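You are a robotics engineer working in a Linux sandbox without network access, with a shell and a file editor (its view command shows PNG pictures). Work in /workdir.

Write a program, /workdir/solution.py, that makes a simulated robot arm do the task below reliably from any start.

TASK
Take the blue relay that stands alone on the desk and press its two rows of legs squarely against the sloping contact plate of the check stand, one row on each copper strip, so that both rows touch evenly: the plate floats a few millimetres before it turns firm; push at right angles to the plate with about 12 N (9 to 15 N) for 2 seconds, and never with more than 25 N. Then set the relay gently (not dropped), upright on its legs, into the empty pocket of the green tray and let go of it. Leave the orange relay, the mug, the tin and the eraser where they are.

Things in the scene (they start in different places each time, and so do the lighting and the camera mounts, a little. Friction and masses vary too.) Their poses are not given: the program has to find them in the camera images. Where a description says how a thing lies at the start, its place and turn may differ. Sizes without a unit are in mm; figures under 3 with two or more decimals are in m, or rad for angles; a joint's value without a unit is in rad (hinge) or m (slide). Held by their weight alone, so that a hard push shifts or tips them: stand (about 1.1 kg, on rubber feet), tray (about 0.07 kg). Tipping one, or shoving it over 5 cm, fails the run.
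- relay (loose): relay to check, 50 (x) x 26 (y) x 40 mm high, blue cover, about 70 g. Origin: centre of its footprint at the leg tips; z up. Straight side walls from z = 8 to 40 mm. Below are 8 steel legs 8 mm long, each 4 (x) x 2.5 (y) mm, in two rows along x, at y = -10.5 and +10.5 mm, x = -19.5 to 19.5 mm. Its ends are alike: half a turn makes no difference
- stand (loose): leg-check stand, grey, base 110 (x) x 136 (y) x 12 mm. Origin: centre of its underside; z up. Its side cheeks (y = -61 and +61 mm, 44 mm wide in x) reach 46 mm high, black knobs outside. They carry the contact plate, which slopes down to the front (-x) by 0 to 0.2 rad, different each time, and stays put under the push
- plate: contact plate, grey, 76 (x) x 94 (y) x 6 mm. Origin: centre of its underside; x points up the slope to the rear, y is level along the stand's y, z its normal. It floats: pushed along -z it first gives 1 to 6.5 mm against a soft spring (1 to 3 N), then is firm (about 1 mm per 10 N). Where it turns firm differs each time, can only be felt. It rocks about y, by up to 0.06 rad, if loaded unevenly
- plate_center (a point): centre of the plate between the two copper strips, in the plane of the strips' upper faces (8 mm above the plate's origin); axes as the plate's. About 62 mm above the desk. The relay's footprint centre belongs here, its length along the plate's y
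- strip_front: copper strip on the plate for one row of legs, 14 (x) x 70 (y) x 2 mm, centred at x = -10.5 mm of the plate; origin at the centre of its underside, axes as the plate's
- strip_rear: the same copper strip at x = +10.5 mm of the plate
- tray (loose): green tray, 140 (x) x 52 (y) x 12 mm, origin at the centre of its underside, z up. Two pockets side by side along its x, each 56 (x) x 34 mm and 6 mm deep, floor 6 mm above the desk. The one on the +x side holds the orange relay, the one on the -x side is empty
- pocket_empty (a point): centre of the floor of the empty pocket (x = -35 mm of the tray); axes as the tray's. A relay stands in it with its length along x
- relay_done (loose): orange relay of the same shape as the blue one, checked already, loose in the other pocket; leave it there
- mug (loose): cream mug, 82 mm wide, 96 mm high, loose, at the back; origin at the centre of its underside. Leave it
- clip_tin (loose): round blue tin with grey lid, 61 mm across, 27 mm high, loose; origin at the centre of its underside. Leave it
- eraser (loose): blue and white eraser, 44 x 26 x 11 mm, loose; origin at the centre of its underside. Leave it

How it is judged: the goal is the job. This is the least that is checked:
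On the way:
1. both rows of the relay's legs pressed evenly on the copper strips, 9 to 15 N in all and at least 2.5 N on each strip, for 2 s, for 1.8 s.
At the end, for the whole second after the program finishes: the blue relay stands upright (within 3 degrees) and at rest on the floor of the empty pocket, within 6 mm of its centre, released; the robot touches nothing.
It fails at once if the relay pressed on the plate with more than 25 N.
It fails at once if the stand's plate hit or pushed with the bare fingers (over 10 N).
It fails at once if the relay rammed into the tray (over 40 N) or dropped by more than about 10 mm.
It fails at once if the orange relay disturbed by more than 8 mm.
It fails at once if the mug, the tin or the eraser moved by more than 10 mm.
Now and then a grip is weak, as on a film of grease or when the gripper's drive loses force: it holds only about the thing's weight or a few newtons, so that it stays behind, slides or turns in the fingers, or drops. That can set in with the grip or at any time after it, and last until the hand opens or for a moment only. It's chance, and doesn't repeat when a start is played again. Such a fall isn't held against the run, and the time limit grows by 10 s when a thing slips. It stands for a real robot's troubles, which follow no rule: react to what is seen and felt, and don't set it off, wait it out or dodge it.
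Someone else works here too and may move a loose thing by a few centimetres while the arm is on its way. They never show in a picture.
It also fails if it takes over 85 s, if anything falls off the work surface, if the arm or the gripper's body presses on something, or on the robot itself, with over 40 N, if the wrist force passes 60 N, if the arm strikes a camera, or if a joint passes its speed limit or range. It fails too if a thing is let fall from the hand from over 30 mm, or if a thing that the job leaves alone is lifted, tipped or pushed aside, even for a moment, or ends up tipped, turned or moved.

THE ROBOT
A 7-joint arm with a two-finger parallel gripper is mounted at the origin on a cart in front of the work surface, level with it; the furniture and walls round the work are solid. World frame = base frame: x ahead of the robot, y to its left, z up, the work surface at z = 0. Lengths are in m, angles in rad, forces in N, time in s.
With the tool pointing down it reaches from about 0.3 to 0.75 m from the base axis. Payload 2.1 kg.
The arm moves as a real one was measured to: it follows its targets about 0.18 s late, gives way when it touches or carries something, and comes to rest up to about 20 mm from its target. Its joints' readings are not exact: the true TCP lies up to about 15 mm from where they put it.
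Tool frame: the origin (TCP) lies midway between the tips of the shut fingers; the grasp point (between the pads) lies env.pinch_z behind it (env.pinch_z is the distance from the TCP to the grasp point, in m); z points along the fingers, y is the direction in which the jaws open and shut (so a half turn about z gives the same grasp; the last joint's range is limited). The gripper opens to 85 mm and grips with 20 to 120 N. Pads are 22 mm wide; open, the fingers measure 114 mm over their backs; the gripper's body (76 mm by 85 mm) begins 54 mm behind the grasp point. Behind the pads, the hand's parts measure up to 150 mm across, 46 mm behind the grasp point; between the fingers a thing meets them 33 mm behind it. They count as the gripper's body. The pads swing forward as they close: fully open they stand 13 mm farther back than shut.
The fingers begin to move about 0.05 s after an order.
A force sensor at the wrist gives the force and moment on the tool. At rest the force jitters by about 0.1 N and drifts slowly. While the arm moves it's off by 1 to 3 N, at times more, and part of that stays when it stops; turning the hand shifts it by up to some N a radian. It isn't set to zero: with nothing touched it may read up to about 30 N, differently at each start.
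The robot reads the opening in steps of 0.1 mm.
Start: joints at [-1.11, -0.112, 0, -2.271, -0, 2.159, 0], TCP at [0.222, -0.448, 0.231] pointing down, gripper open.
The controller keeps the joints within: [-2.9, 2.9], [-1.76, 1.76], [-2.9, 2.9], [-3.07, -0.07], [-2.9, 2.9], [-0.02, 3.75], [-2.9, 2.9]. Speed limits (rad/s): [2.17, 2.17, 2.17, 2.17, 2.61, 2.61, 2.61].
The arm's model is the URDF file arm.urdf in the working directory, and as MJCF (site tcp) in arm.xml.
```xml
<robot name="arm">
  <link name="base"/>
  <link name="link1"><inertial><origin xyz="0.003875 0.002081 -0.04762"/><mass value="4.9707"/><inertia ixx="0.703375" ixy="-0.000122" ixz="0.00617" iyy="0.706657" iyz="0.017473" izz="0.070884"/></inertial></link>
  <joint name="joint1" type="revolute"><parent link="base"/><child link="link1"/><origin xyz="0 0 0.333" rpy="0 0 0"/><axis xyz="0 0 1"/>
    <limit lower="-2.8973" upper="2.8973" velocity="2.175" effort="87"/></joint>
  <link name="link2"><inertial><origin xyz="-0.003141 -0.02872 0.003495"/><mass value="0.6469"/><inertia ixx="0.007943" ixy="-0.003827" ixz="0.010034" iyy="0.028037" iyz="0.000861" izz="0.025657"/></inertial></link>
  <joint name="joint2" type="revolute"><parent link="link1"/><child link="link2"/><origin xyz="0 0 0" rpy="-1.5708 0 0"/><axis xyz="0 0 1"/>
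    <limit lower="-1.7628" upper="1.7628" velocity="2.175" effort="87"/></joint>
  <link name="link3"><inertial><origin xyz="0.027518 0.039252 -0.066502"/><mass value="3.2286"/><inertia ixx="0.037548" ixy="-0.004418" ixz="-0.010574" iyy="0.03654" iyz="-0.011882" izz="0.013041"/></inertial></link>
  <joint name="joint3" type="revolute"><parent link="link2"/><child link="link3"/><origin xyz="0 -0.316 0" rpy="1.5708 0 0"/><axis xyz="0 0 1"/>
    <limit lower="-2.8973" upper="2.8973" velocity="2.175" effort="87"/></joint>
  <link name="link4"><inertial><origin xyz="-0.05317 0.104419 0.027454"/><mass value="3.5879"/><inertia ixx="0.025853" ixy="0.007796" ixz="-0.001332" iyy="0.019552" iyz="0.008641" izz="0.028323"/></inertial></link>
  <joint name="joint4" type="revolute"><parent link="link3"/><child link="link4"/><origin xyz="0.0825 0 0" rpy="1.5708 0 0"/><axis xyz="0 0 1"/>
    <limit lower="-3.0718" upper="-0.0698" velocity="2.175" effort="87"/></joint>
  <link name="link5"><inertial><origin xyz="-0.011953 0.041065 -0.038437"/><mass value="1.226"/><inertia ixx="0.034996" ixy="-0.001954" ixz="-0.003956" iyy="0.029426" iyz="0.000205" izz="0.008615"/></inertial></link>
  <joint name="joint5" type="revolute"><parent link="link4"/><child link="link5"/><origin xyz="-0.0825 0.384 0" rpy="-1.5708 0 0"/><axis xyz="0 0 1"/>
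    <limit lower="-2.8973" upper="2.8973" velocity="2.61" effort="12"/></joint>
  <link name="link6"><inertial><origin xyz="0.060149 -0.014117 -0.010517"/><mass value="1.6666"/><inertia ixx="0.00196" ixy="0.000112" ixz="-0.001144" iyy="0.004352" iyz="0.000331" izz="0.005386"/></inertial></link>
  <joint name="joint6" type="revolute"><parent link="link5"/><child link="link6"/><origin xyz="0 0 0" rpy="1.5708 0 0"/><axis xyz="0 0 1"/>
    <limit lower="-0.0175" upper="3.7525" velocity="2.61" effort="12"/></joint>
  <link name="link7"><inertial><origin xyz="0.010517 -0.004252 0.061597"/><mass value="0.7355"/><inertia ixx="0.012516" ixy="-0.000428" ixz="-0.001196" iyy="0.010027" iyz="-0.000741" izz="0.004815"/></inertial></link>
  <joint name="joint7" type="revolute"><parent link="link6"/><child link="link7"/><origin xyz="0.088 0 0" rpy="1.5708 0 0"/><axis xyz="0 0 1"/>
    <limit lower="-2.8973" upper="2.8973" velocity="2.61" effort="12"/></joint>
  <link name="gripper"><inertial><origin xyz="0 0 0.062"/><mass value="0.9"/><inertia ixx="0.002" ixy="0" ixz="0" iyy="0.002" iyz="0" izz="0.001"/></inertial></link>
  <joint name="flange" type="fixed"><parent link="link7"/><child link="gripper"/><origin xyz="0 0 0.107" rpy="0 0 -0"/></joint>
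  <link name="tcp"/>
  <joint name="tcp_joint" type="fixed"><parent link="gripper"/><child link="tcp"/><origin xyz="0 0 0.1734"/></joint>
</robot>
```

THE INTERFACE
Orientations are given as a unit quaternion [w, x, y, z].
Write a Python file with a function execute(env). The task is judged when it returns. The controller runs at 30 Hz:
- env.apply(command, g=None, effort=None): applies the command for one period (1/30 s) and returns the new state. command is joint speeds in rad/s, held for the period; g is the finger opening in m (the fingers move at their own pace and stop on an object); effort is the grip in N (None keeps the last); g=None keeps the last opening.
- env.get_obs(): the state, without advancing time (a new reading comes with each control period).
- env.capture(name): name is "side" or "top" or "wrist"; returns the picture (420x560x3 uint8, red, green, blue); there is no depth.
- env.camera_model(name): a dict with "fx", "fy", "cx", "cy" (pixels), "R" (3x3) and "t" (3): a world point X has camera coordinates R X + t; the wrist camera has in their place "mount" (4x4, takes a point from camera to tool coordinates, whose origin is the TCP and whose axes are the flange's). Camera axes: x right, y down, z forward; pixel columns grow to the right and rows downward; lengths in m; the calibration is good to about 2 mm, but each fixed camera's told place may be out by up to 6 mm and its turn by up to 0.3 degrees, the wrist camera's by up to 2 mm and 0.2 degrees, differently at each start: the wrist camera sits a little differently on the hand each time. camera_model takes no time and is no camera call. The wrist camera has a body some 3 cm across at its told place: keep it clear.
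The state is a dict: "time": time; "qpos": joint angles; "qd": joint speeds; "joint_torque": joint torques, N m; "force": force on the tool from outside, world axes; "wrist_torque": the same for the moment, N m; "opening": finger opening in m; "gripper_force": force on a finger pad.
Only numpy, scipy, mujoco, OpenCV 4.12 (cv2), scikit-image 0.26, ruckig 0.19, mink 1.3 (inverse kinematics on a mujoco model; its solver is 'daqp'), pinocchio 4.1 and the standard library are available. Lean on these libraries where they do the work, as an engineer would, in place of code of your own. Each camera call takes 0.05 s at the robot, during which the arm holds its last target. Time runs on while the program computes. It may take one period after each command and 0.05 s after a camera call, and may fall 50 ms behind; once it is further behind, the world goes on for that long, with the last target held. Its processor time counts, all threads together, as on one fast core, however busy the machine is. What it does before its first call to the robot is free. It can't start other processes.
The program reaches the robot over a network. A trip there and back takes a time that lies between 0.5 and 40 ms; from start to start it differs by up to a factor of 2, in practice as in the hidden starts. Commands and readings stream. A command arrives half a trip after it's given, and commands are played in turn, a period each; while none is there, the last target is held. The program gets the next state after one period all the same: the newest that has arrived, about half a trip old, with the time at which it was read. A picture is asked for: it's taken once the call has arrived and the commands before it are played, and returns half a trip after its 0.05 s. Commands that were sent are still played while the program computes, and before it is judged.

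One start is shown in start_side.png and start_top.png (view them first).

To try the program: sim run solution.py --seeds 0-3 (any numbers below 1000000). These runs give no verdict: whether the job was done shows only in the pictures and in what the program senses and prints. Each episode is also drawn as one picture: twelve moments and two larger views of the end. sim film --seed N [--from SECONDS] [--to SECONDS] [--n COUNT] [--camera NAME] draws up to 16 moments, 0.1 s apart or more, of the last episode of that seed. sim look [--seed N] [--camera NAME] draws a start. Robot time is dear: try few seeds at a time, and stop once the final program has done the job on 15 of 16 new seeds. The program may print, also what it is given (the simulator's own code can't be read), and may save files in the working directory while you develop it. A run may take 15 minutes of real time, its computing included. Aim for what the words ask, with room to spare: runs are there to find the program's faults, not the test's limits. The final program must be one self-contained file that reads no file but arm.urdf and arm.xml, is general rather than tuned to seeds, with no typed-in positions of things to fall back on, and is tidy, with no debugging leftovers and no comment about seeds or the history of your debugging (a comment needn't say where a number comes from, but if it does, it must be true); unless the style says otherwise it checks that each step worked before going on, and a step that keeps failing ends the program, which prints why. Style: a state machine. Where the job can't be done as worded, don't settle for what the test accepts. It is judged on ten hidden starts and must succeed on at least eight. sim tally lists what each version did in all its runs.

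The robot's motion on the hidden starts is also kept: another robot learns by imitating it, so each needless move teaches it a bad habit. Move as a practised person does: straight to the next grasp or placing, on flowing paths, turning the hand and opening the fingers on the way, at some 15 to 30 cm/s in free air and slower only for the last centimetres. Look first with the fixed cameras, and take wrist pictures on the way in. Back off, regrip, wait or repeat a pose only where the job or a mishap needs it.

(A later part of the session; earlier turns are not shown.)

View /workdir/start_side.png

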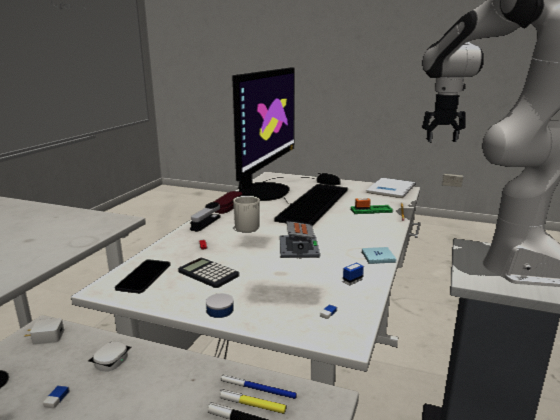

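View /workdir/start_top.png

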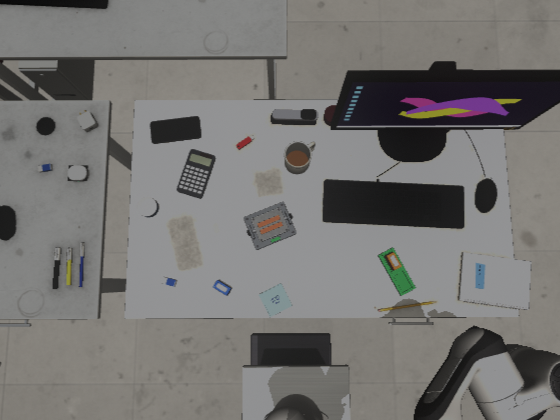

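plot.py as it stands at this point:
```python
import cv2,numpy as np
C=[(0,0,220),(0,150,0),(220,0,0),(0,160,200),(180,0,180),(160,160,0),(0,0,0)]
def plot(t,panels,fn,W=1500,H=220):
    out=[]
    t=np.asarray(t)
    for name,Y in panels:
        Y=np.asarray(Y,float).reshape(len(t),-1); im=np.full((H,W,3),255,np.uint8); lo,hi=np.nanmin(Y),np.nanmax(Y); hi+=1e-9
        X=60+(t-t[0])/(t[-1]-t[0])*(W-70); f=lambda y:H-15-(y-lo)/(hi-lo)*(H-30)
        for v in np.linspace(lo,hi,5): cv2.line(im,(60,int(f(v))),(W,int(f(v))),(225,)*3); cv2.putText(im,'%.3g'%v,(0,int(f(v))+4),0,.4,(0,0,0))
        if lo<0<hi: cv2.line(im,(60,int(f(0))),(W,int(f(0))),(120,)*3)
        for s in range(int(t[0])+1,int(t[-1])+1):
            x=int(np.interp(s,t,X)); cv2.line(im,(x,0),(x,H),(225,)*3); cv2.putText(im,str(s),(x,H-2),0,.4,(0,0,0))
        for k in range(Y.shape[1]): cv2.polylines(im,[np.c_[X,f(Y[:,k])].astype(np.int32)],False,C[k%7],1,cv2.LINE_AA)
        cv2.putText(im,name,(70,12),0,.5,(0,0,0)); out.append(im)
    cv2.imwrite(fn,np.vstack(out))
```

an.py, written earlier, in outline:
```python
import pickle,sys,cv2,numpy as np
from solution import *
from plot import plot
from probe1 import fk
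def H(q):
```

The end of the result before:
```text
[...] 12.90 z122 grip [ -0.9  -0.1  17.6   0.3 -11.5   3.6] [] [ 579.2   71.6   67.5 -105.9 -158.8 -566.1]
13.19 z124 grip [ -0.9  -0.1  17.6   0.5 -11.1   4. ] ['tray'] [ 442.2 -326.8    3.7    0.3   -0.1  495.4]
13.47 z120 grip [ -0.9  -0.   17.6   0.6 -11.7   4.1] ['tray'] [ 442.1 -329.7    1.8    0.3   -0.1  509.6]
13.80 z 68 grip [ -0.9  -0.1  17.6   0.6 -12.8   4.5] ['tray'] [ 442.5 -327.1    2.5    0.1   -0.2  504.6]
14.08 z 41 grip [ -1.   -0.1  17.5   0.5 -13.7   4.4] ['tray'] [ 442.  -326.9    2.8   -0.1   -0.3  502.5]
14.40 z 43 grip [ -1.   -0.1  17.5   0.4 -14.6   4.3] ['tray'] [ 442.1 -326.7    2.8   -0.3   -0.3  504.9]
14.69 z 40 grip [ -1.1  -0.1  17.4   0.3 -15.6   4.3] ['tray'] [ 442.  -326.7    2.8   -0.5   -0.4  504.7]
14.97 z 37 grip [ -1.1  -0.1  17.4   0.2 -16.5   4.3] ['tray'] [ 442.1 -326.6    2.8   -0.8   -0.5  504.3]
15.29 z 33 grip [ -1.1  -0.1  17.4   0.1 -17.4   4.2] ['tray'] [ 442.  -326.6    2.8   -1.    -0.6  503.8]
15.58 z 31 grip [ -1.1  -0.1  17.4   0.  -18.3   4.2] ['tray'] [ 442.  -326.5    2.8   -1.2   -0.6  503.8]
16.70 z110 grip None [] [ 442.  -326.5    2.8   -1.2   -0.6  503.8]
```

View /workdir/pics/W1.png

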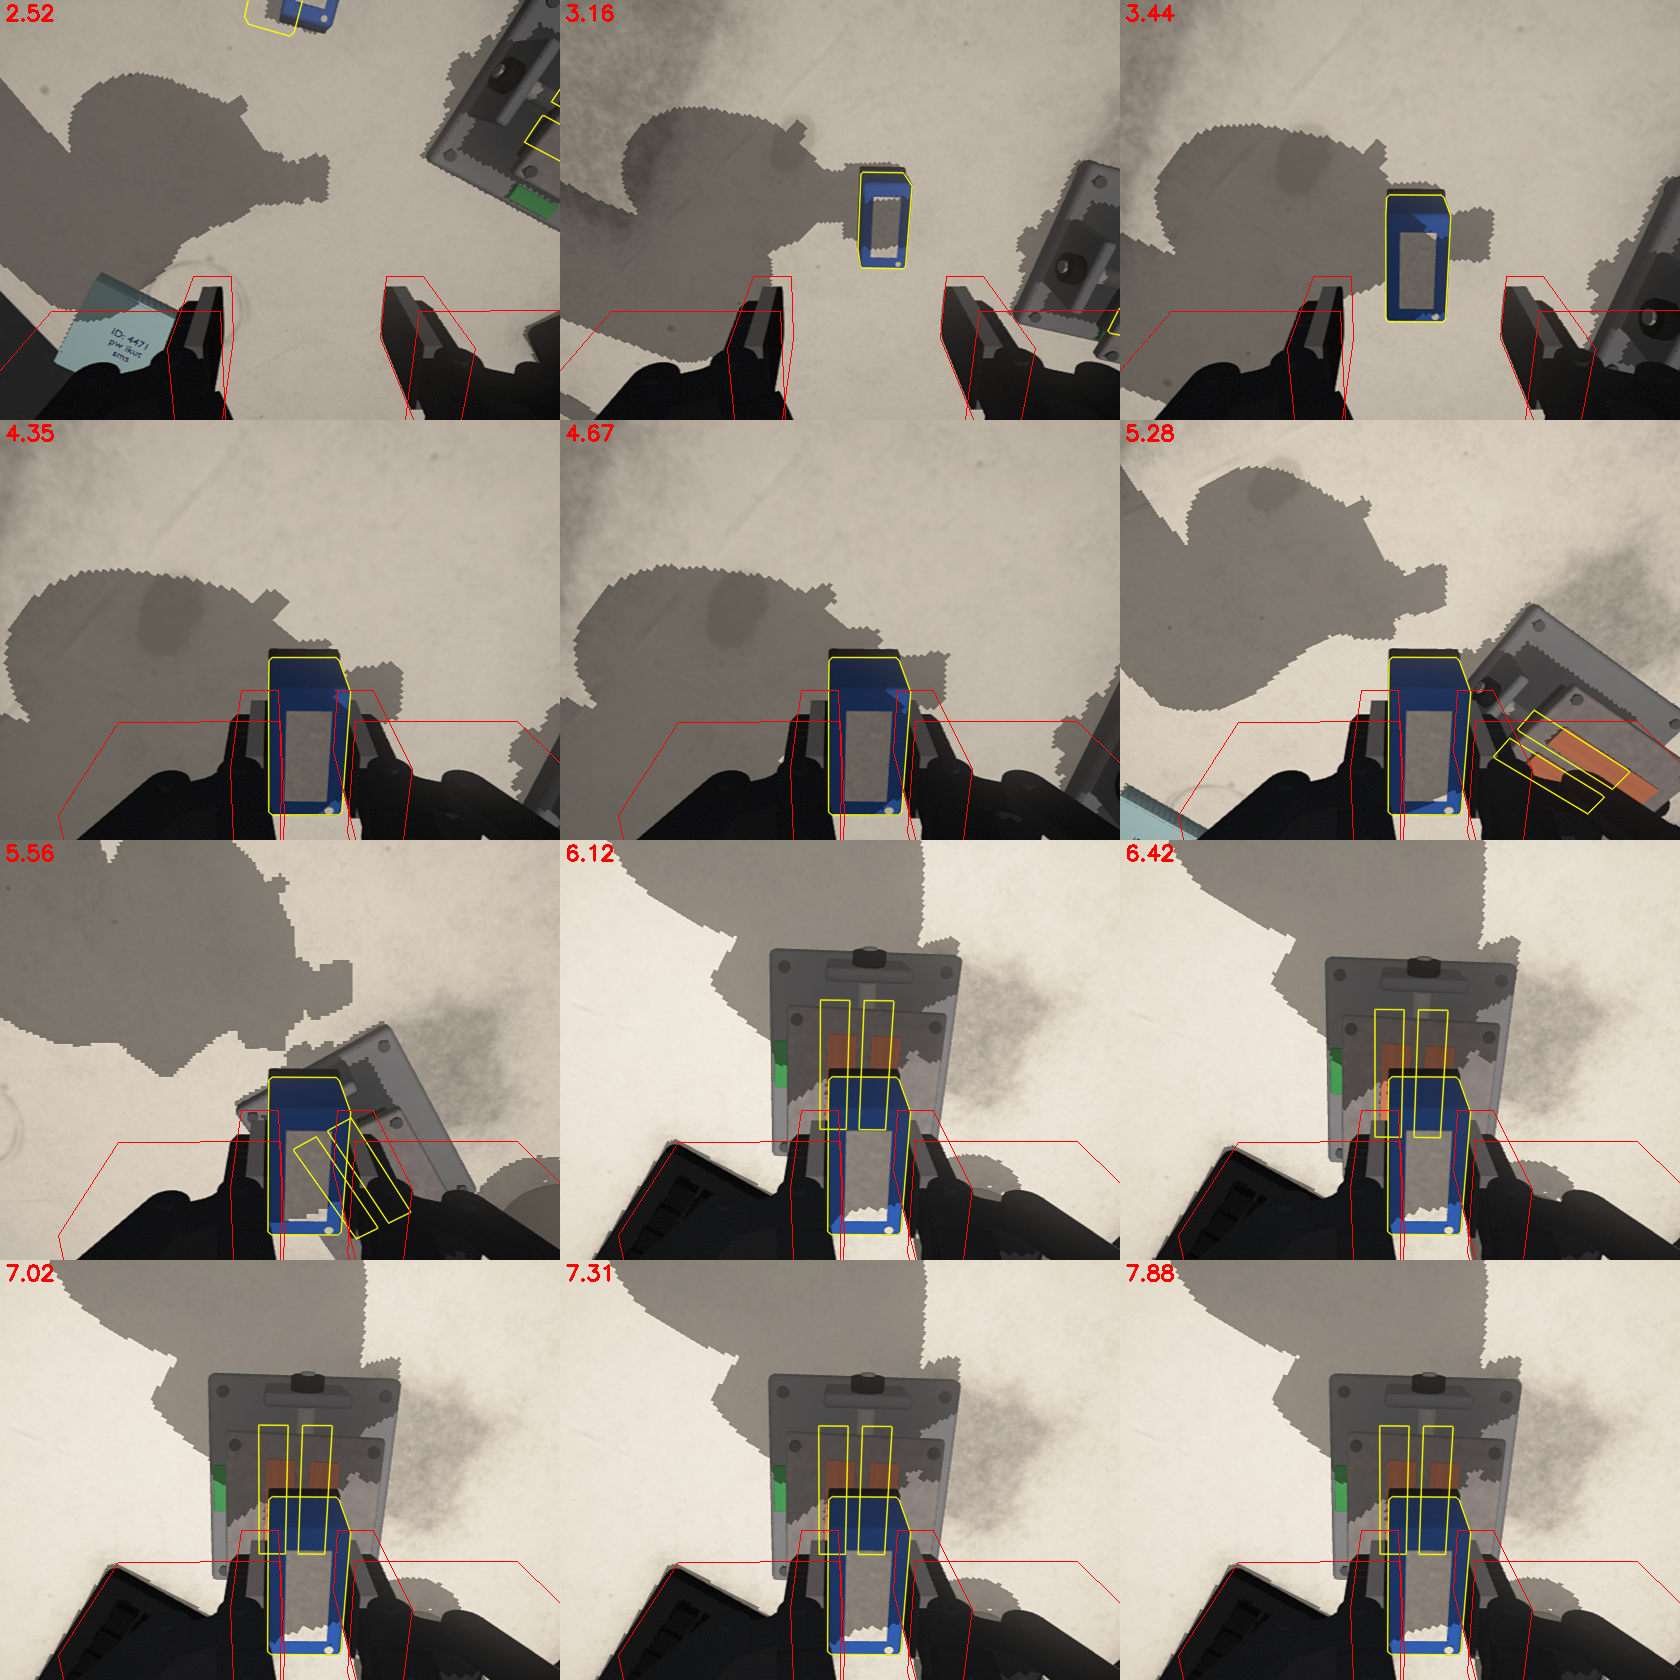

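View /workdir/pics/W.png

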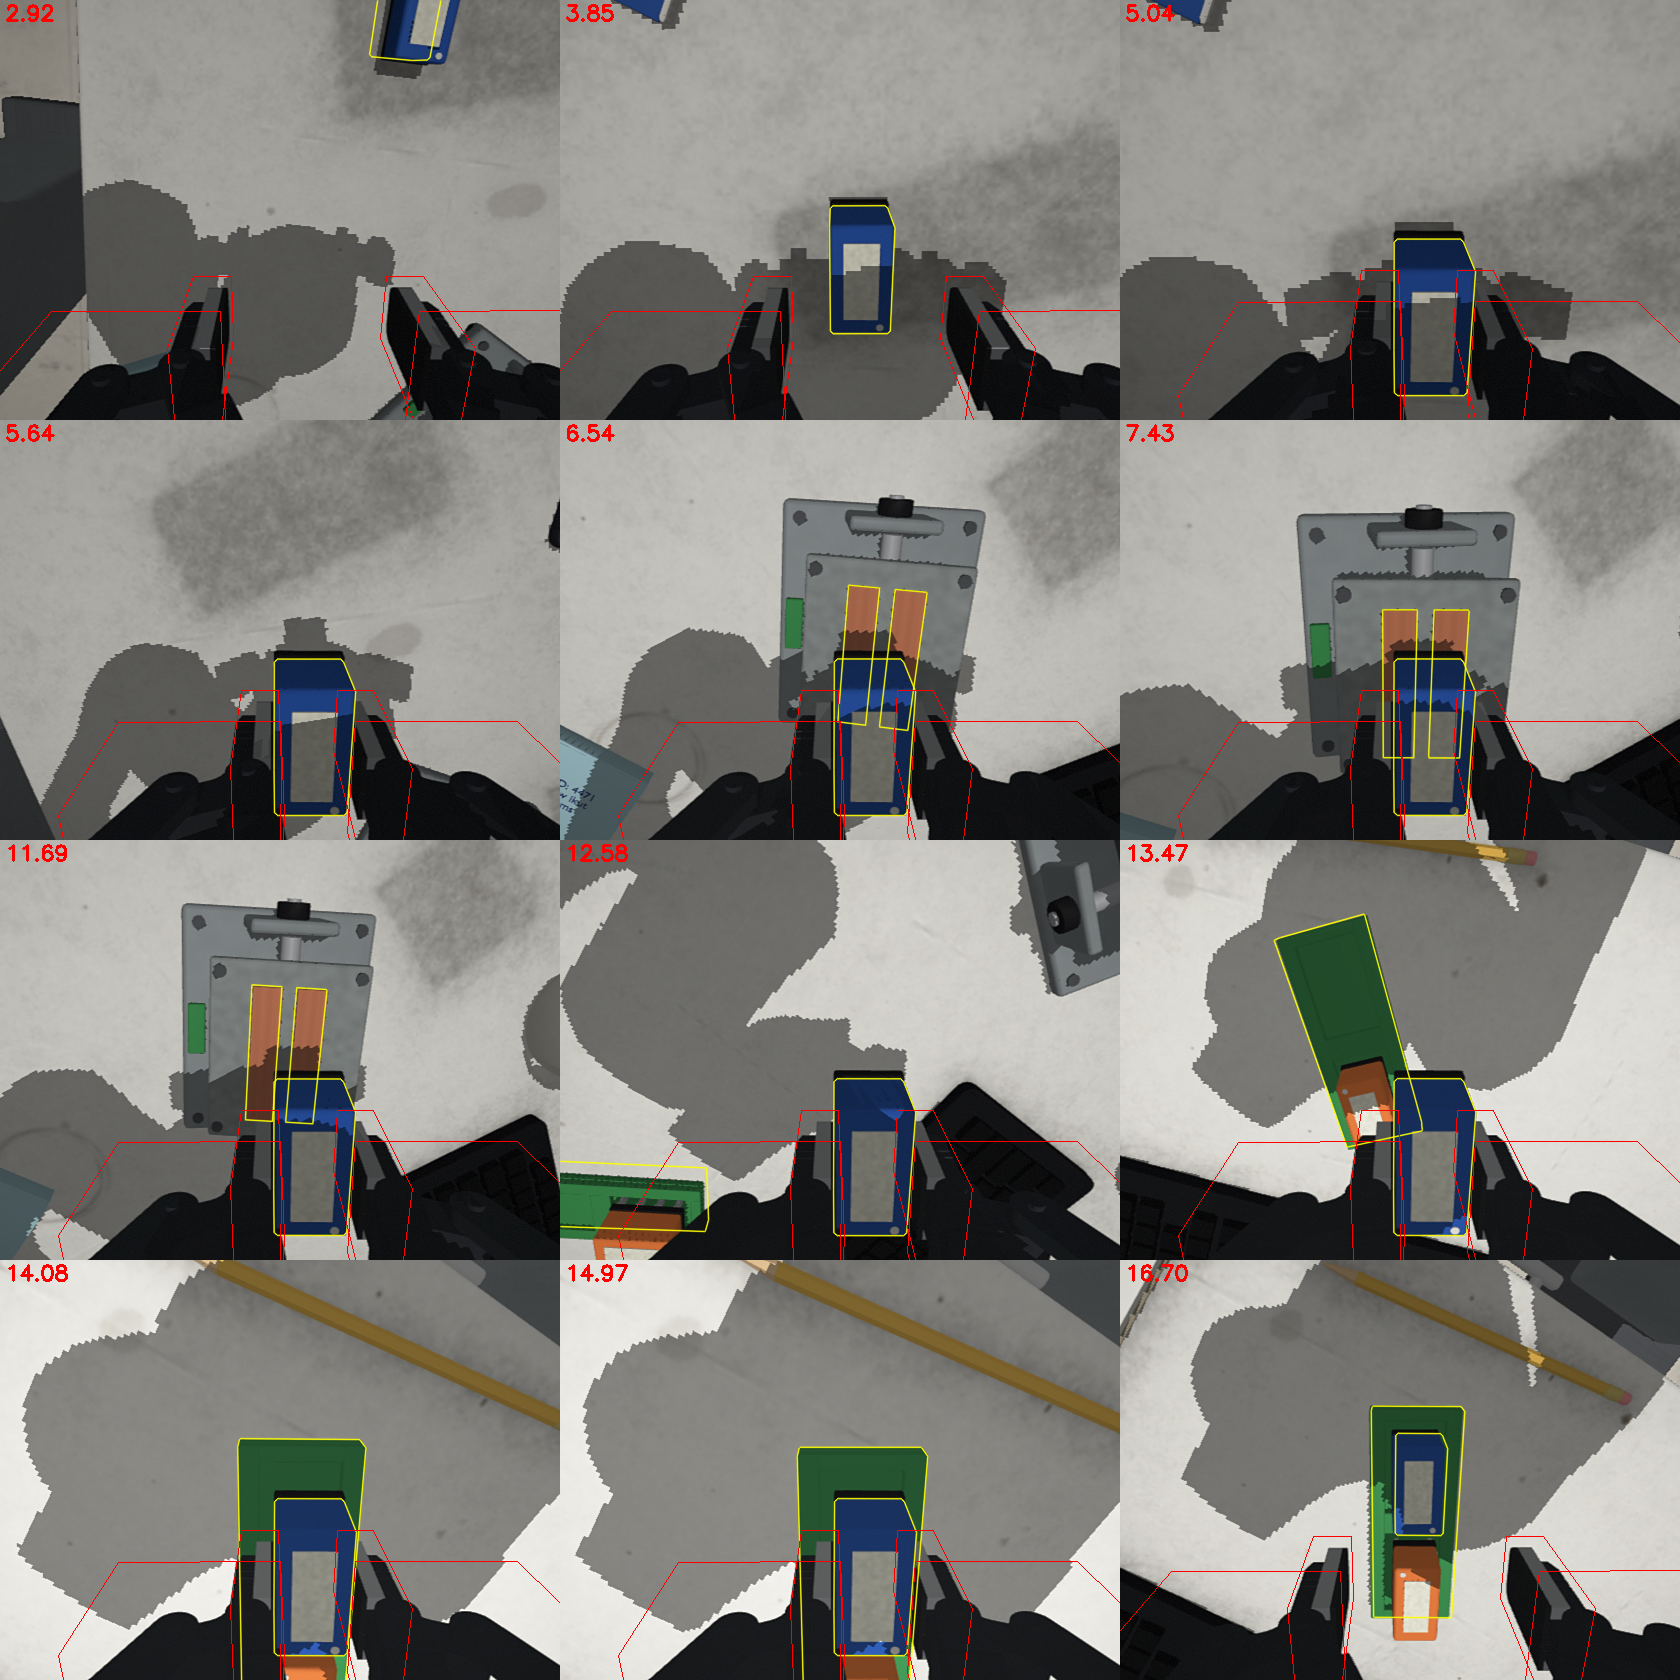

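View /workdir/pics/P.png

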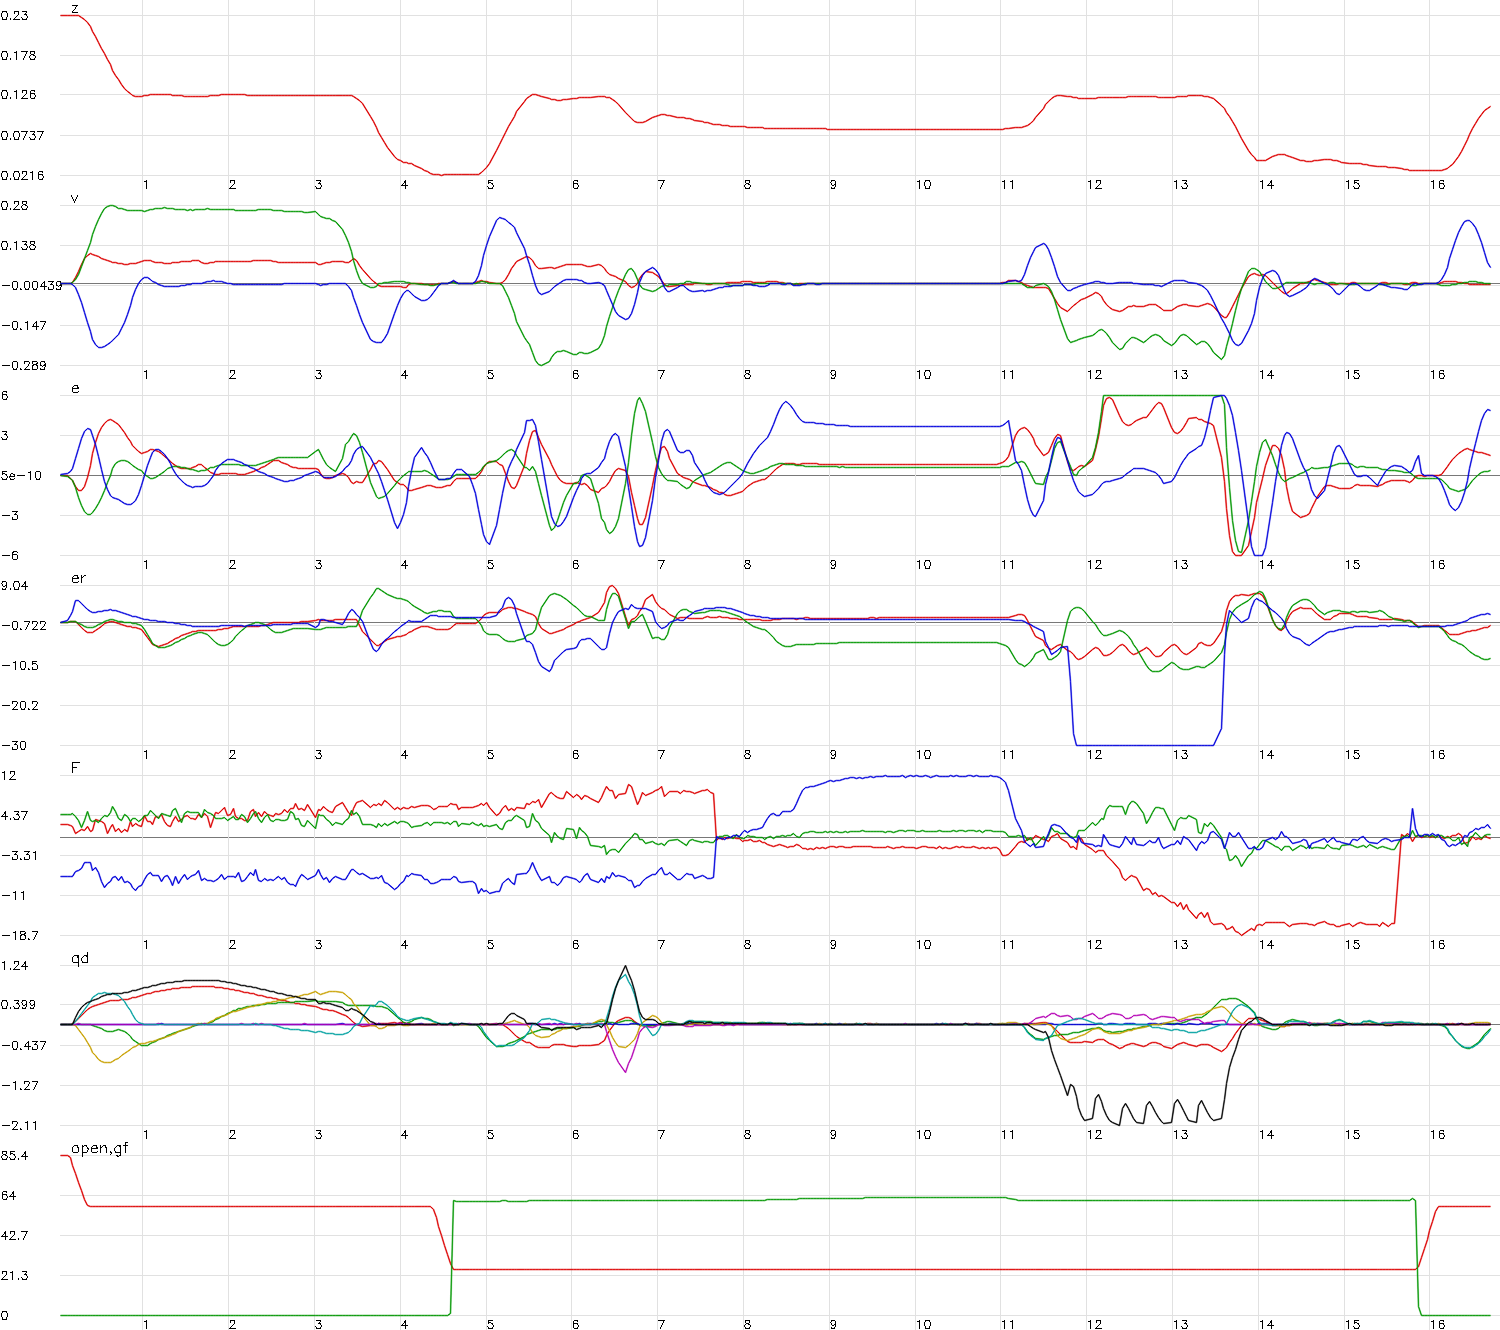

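```bash
cd /workdir; cat > id3.py <<'E'
import pickle,numpy as np,mujoco,sys
from scipy.signal import lfilter
from plot import plot
np.set_printoptions(precision=3,suppress=True,linewidth=170)
m=mujoco.MjModel.from_xml_path('arm.xml');d=mujoco.MjData(m)
Kq=np.diag([40,30,50,25,35,25,10.]);Dq=np.diag([4,6,5,5,3,2,1.])
for f in sys.argv[1:]:
    D=pickle.load(open(f,'rb'));L=D['LOG'];g=lambda k:np.array([l[k] for l in L])
    t=g('time');q=g('qpos');qt=g('qt');qd=g('qd');tau=g('joint_torque');qdd=np.gradient(qd,t,axis=0)
    G=[];J=[];I=[]
    for a,b,c in zip(q,qd,qdd):
        d.qpos[:]=a;d.qvel[:]=b;d.qacc[:]=c;mujoco.mj_inverse(m,d);G.append(d.qfrc_bias.copy());I.append(d.qfrc_inverse-d.qfrc_bias)
        j=np.zeros((6,7));mujoco.mj_jac(m,d,j[:3],j[3:],d.xpos[-1],m.nbody-1);J.append(j)
    J=np.array(J);I=np.array(I);tau=tau-G;N=len(t)
    tt=np.maximum.accumulate(np.c_[t-1/30+1e-4,t].ravel()); qq=np.stack([np.vstack([qt[:1],qt[:-1]]),qt],1).reshape(-1,7)
    tf=np.arange(0,t[-1],.001);qf=np.array([np.interp(tf,tt,x) for x in qq.T])
    R=[]
    for lag in(.001,.01,.02,.03,.04,.05,.06):
      a=np.exp(-.001/lag);ql=lfilter([1-a],[1,-a],qf-qf[:,:1])+qf[:,:1]
      for tot in(.055,.06,.065,.07,.075):
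        e=np.array([np.interp(t-tot+lag,tf,x) for x in ql]).T-q
        cols=[np.einsum('nai,naj,nj->ni',J[:,s],J[:,s],x) for x in(e,-qd) for s in(slice(0,3),slice(3,6))]+[J[:,2]]
        y=tau-e@Kq+qd@Dq;A=np.stack([c.ravel() for c in cols],1);x=np.linalg.lstsq(A,y.ravel(),rcond=None)[0]
        R.append(((A@x-y.ravel()).std(),lag,tot,x))
    for r in sorted(R,key=lambda r:r[0])[:3]:print(r)
    mv=(np.abs(qd)>.03)&((t<7.5)|(t>11.3))[:,None]
    for j in range(7):
        A=np.c_[np.sign(qd[:,j]),qd[:,j],I[:,j]][mv[:,j]];y=(tau[:,j]-3.2*J[:,2,j])[mv[:,j]]
        if len(y)>4: x=np.linalg.lstsq(A,y,rcond=None)[0];print(j,len(y),x,(A@x-y).std().round(2))
plot(t,[('tau%d'%j,np.c_[tau[:,j]-I[:,j]-3.2*J[:,2,j],np.clip(qd[:,j]*10,-1,1),g('trim')[:,j]]) for j in range(7)],'pics/P.png',H=180)
E
python3 id3.py d/r_65681.pkl d/r_70435.pkl
cat > t5.py <<'E'
from an import *
np.set_printoptions(precision=3)
D=pickle.load(open('d/r_70435.pkl','rb'));L=[l for l in D['LOG'] if 7.3<l['time']<11.6]
F0=np.mean([l['force'] for l in L[:10]],0);M0=np.mean([l['wrist_torque'] for l in L[:10]],0)
for l in L[::3]:
    h=H(l['qpos']);R=h[:3,:3];print('%.2f'%l['time'],R.T@(l['force']-F0),R.T@(l['wrist_torque']-M0),six(np.linalg.inv(l['plate'])@h@l['grip']@pose(turn=(0,0,np.pi/2))).round(1))
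for f,sl in(('4468',.135),('4785',.18),('5705',.092)):
    D=pickle.load(open('d/p1_%s.pkl'%f,'rb'));top=View(D['top'],D['cams']['top']);side=View(D['side'],D['cams']['side'])
    P=survey_plate(top)@pose(turn=(0,-.1,0))
    c=side.project(P[None,:3,3]);B=[b for b in side.blobs(STRIPS,.062,5) if distance(b.pose,P)<.05]
    pts=side.outline(B,STRIPS)
    for parts in([np.vstack(STRIPS.parts)],):
        T=side.fit(parts,pts,P,np.array([.01,.01,.005,.001,.001,.01]),3);T=side.fit(parts,pts,T,np.array([.01,.01,.005,.001,.1,.02]))
        print(sl,len(pts),np.arcsin(T[2,0]),(T[:3,3]-P[:3,3])*1e3)
E
python3 t5.py
```

View /workdir/pics/P.png

```text
(np.float64(0.11725930165337187), 0.001, 0.07, array([431.437,  15.212,  37.918,   1.849,   0.514]))
(np.float64(0.12096320533485633), 0.001, 0.065, array([415.257,  14.672,  38.368,   1.854,   0.606]))
(np.float64(0.12282720005905162), 0.01, 0.07, array([433.711,  15.22 ,  38.149,   1.849,   0.501]))
0 133 [ 0.999 -0.645  1.083] 0.31
1 124 [1.009 0.628 1.069] 0.4
3 119 [0.99  0.214 1.142] 0.26
4 13 [0.731 0.67  1.426] 0.02
5 109 [ 0.701 -0.716  1.333] 0.09
6 129 [0.507 0.037 2.078] 0.05
(np.float64(0.13930436888786119), 0.001, 0.065, array([404.503,  14.894,  36.97 ,   1.926,   0.699]))
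(np.float64(0.14478439842913132), 0.001, 0.07, array([413.258,  14.999,  35.942,   1.867,   0.69 ]))
(np.float64(0.15802368521780719), 0.01, 0.07, array([415.261,  14.893,  36.168,   1.854,   0.688]))
0 204 [ 1.009 -0.233  1.108] 0.37
1 250 [1.202 0.104 1.072] 0.47
3 195 [ 1.082 -0.028  1.164] 0.33
4 74 [ 0.886 -0.078  1.106] 0.09
5 192 [ 0.597 -0.222  0.962] 0.1
6 209 [0.509 0.027 2.015] 0.06
7.33 [ 0.448 -0.591 -0.454] [0.058 0.05  0.014] [ 0.7 -1.1 10.6 -0.4  3.6  0.3]
7.43 [-0.025  0.449  0.298] [-0.025  0.006  0.005] [-0.3 -0.6  8.2 -0.4  2.4  2.3]
7.58 [-0.373 -0.194  0.407] [-0.023 -0.025  0.005] [-1.2 -0.3  4.6 -0.2  2.8  3.4]
7.68 [ 0.326  0.28  -0.009] [-0.001 -0.003 -0.008] [-1.8 -0.2  2.5 -0.5  3.   3.5]
7.78 [-0.395  0.195  0.457] [-0.01  -0.012  0.006] [-2.  -0.   1.2 -0.4  2.8  3.5]
7.88 [ 0.03  -0.177 -0.212] [ 0.015 -0.017 -0.004] [-1.6 -0.1  0.2 -0.2  2.   3.1]
7.98 [ 0.394  0.379 -0.902] [-0.095 -0.003 -0.001] [-1.  -0.4 -0.7 -0.1  1.1  2.3]
8.08 [-0.087  0.065 -1.268] [-0.074 -0.001 -0.005] [-0.2 -0.2 -1.2  0.9 -0.2  1.6]
8.18 [ 0.236  0.149 -1.586] [-0.065  0.036 -0.005] [ 0.2  0.  -1.8  1.3 -1.   1.1]
8.28 [ 0.623  0.371 -3.582] [-0.16   0.095 -0.005] [ 0.4  0.3 -2.7  1.5 -1.7  0.9]
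8.38 [ 0.577  0.481 -4.271] [-0.163  0.052 -0.005] [ 1.1  1.  -2.8  3.  -3.6  0.6]
8.48 [ 0.608  0.545 -5.104] [-0.251  0.051 -0.016] [ 1.5  1.2 -3.   3.8 -4.5  0.6]
8.58 [ 0.091  0.733 -5.449] [-0.28  -0.015 -0.011] [ 1.6  1.2 -3.   3.7 -4.5  0.5]
8.68 [ 0.417  0.339 -9.105] [-0.207 -0.048 -0.009] [ 1.4  1.1 -3.8  3.7 -4.1  0.4]
8.78 [ 0.13   0.432 -9.836] [-0.256 -0.044 -0.005] [ 1.4  1.1 -3.8  3.7 -4.1  0.4]
8.88 [  0.255   0.198 -10.22 ] [-0.158 -0.065 -0.003] [ 1.4  1.  -3.9  3.6 -3.9  0.4]
8.98 [  0.168  -0.056 -10.879] [-0.086 -0.143 -0.002] [ 1.4  1.  -4.   3.5 -3.8  0.3]
9.08 [  0.092   0.045 -11.103] [-0.082 -0.143 -0.004] [ 1.3  1.  -4.   3.5 -3.8  0.3]
9.18 [  0.057  -0.058 -11.335] [-0.072 -0.16  -0.003] [ 1.3  1.  -4.1  3.5 -3.8  0.3]
9.28 [ -0.079  -0.164 -11.502] [-0.068 -0.158 -0.008] [ 1.3  1.  -4.1  3.5 -3.8  0.3]
9.38 [ -0.303  -0.131 -11.436] [-0.086 -0.166 -0.017] [ 1.3  1.  -4.1  3.5 -3.8  0.3]
9.48 [ -0.069  -0.185 -11.67 ] [-0.083 -0.172  0.   ] [ 1.3  1.  -4.1  3.5 -3.7  0.3]
9.58 [  0.043  -0.12  -11.742] [-0.09  -0.154 -0.009] [ 1.3  1.  -4.2  3.5 -3.7  0.3]
9.68 [ -0.06   -0.156 -11.689] [-0.089 -0.144 -0.01 ] [ 1.3  1.  -4.2  3.5 -3.8  0.3]
9.78 [  0.039  -0.078 -11.68 ] [-0.098 -0.151 -0.005] [ 1.3  1.  -4.2  3.5 -3.7  0.3]
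9.88 [  0.049  -0.16  -11.598] [-0.101 -0.154 -0.005] [ 1.3  1.  -4.2  3.5 -3.7  0.3]
9.98 [ -0.116  -0.048 -11.712] [-0.097 -0.148  0.001] [ 1.3  1.  -4.2  3.5 -3.8  0.3]
10.08 [ -0.201  -0.049 -11.735] [-0.102 -0.155 -0.006] [ 1.3  1.  -4.2  3.5 -3.7  0.3]
10.18 [ -0.006  -0.123 -11.631] [-0.105 -0.157  0.001] [ 1.3  1.  -4.2  3.5 -3.7  0.3]
10.28 [ -0.303  -0.124 -11.803] [-0.102 -0.156 -0.006] [ 1.3  1.  -4.2  3.6 -3.8  0.3]
10.38 [  0.086   0.056 -11.853] [-0.101 -0.147 -0.001] [ 1.3  1.  -4.2  3.5 -3.7  0.3]
10.48 [ -0.072  -0.165 -11.865] [-0.101 -0.146 -0.01 ] [ 1.3  1.  -4.2  3.6 -3.8  0.3]
10.58 [  0.05   -0.068 -11.793] [-0.103 -0.133 -0.004] [ 1.3  1.  -4.2  3.6 -3.8  0.3]
10.68 [ -0.18   -0.092 -11.831] [-0.107 -0.152 -0.01 ] [ 1.3  1.  -4.2  3.6 -3.8  0.3]
10.78 [  0.183  -0.11  -11.851] [-0.116 -0.15   0.003] [ 1.3  1.  -4.2  3.6 -3.8  0.3]
10.88 [  0.006  -0.015 -12.076] [-0.116 -0.137 -0.009] [ 1.3  1.  -4.2  3.6 -3.8  0.3]
10.98 [  0.203   0.255 -11.654] [-0.233 -0.061 -0.015] [ 1.4  1.  -4.1  3.7 -3.9  0.3]
11.08 [ 1.631  1.045 -9.249] [-0.435  0.237 -0.01 ] [ 1.9  1.4 -3.8  4.3 -4.6  0.1]
11.24 [ 0.109  0.359 -1.3  ] [-0.092 -0.028 -0.   ] [ 3.9  2.8 -2.3  7.9 -7.7 -0.3]
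11.34 [0.079 0.551 1.733] [-0.057  0.002  0.009] [ 5.   1.8  2.5  5.  -8.6 -1.1]
11.49 [-0.077  0.785  1.813] [-0.042  0.007  0.   ] [ 7.6 -0.2 22.   1.6 -6.8 -0.9]
11.59 [-1.932  0.35  -2.196] [ 0.022 -0.235  0.04 ] [ 9.  -1.6 35.   2.  -3.3  7. ]
0.135 39 0.12153859571406016 [ 1.236  4.408 -5.616]
0.18 51 0.14720652418230154 [-5.82   5.841 -7.139]
0.092 35 0.07717750531597158 [ 1.626 -7.084  1.352]
```

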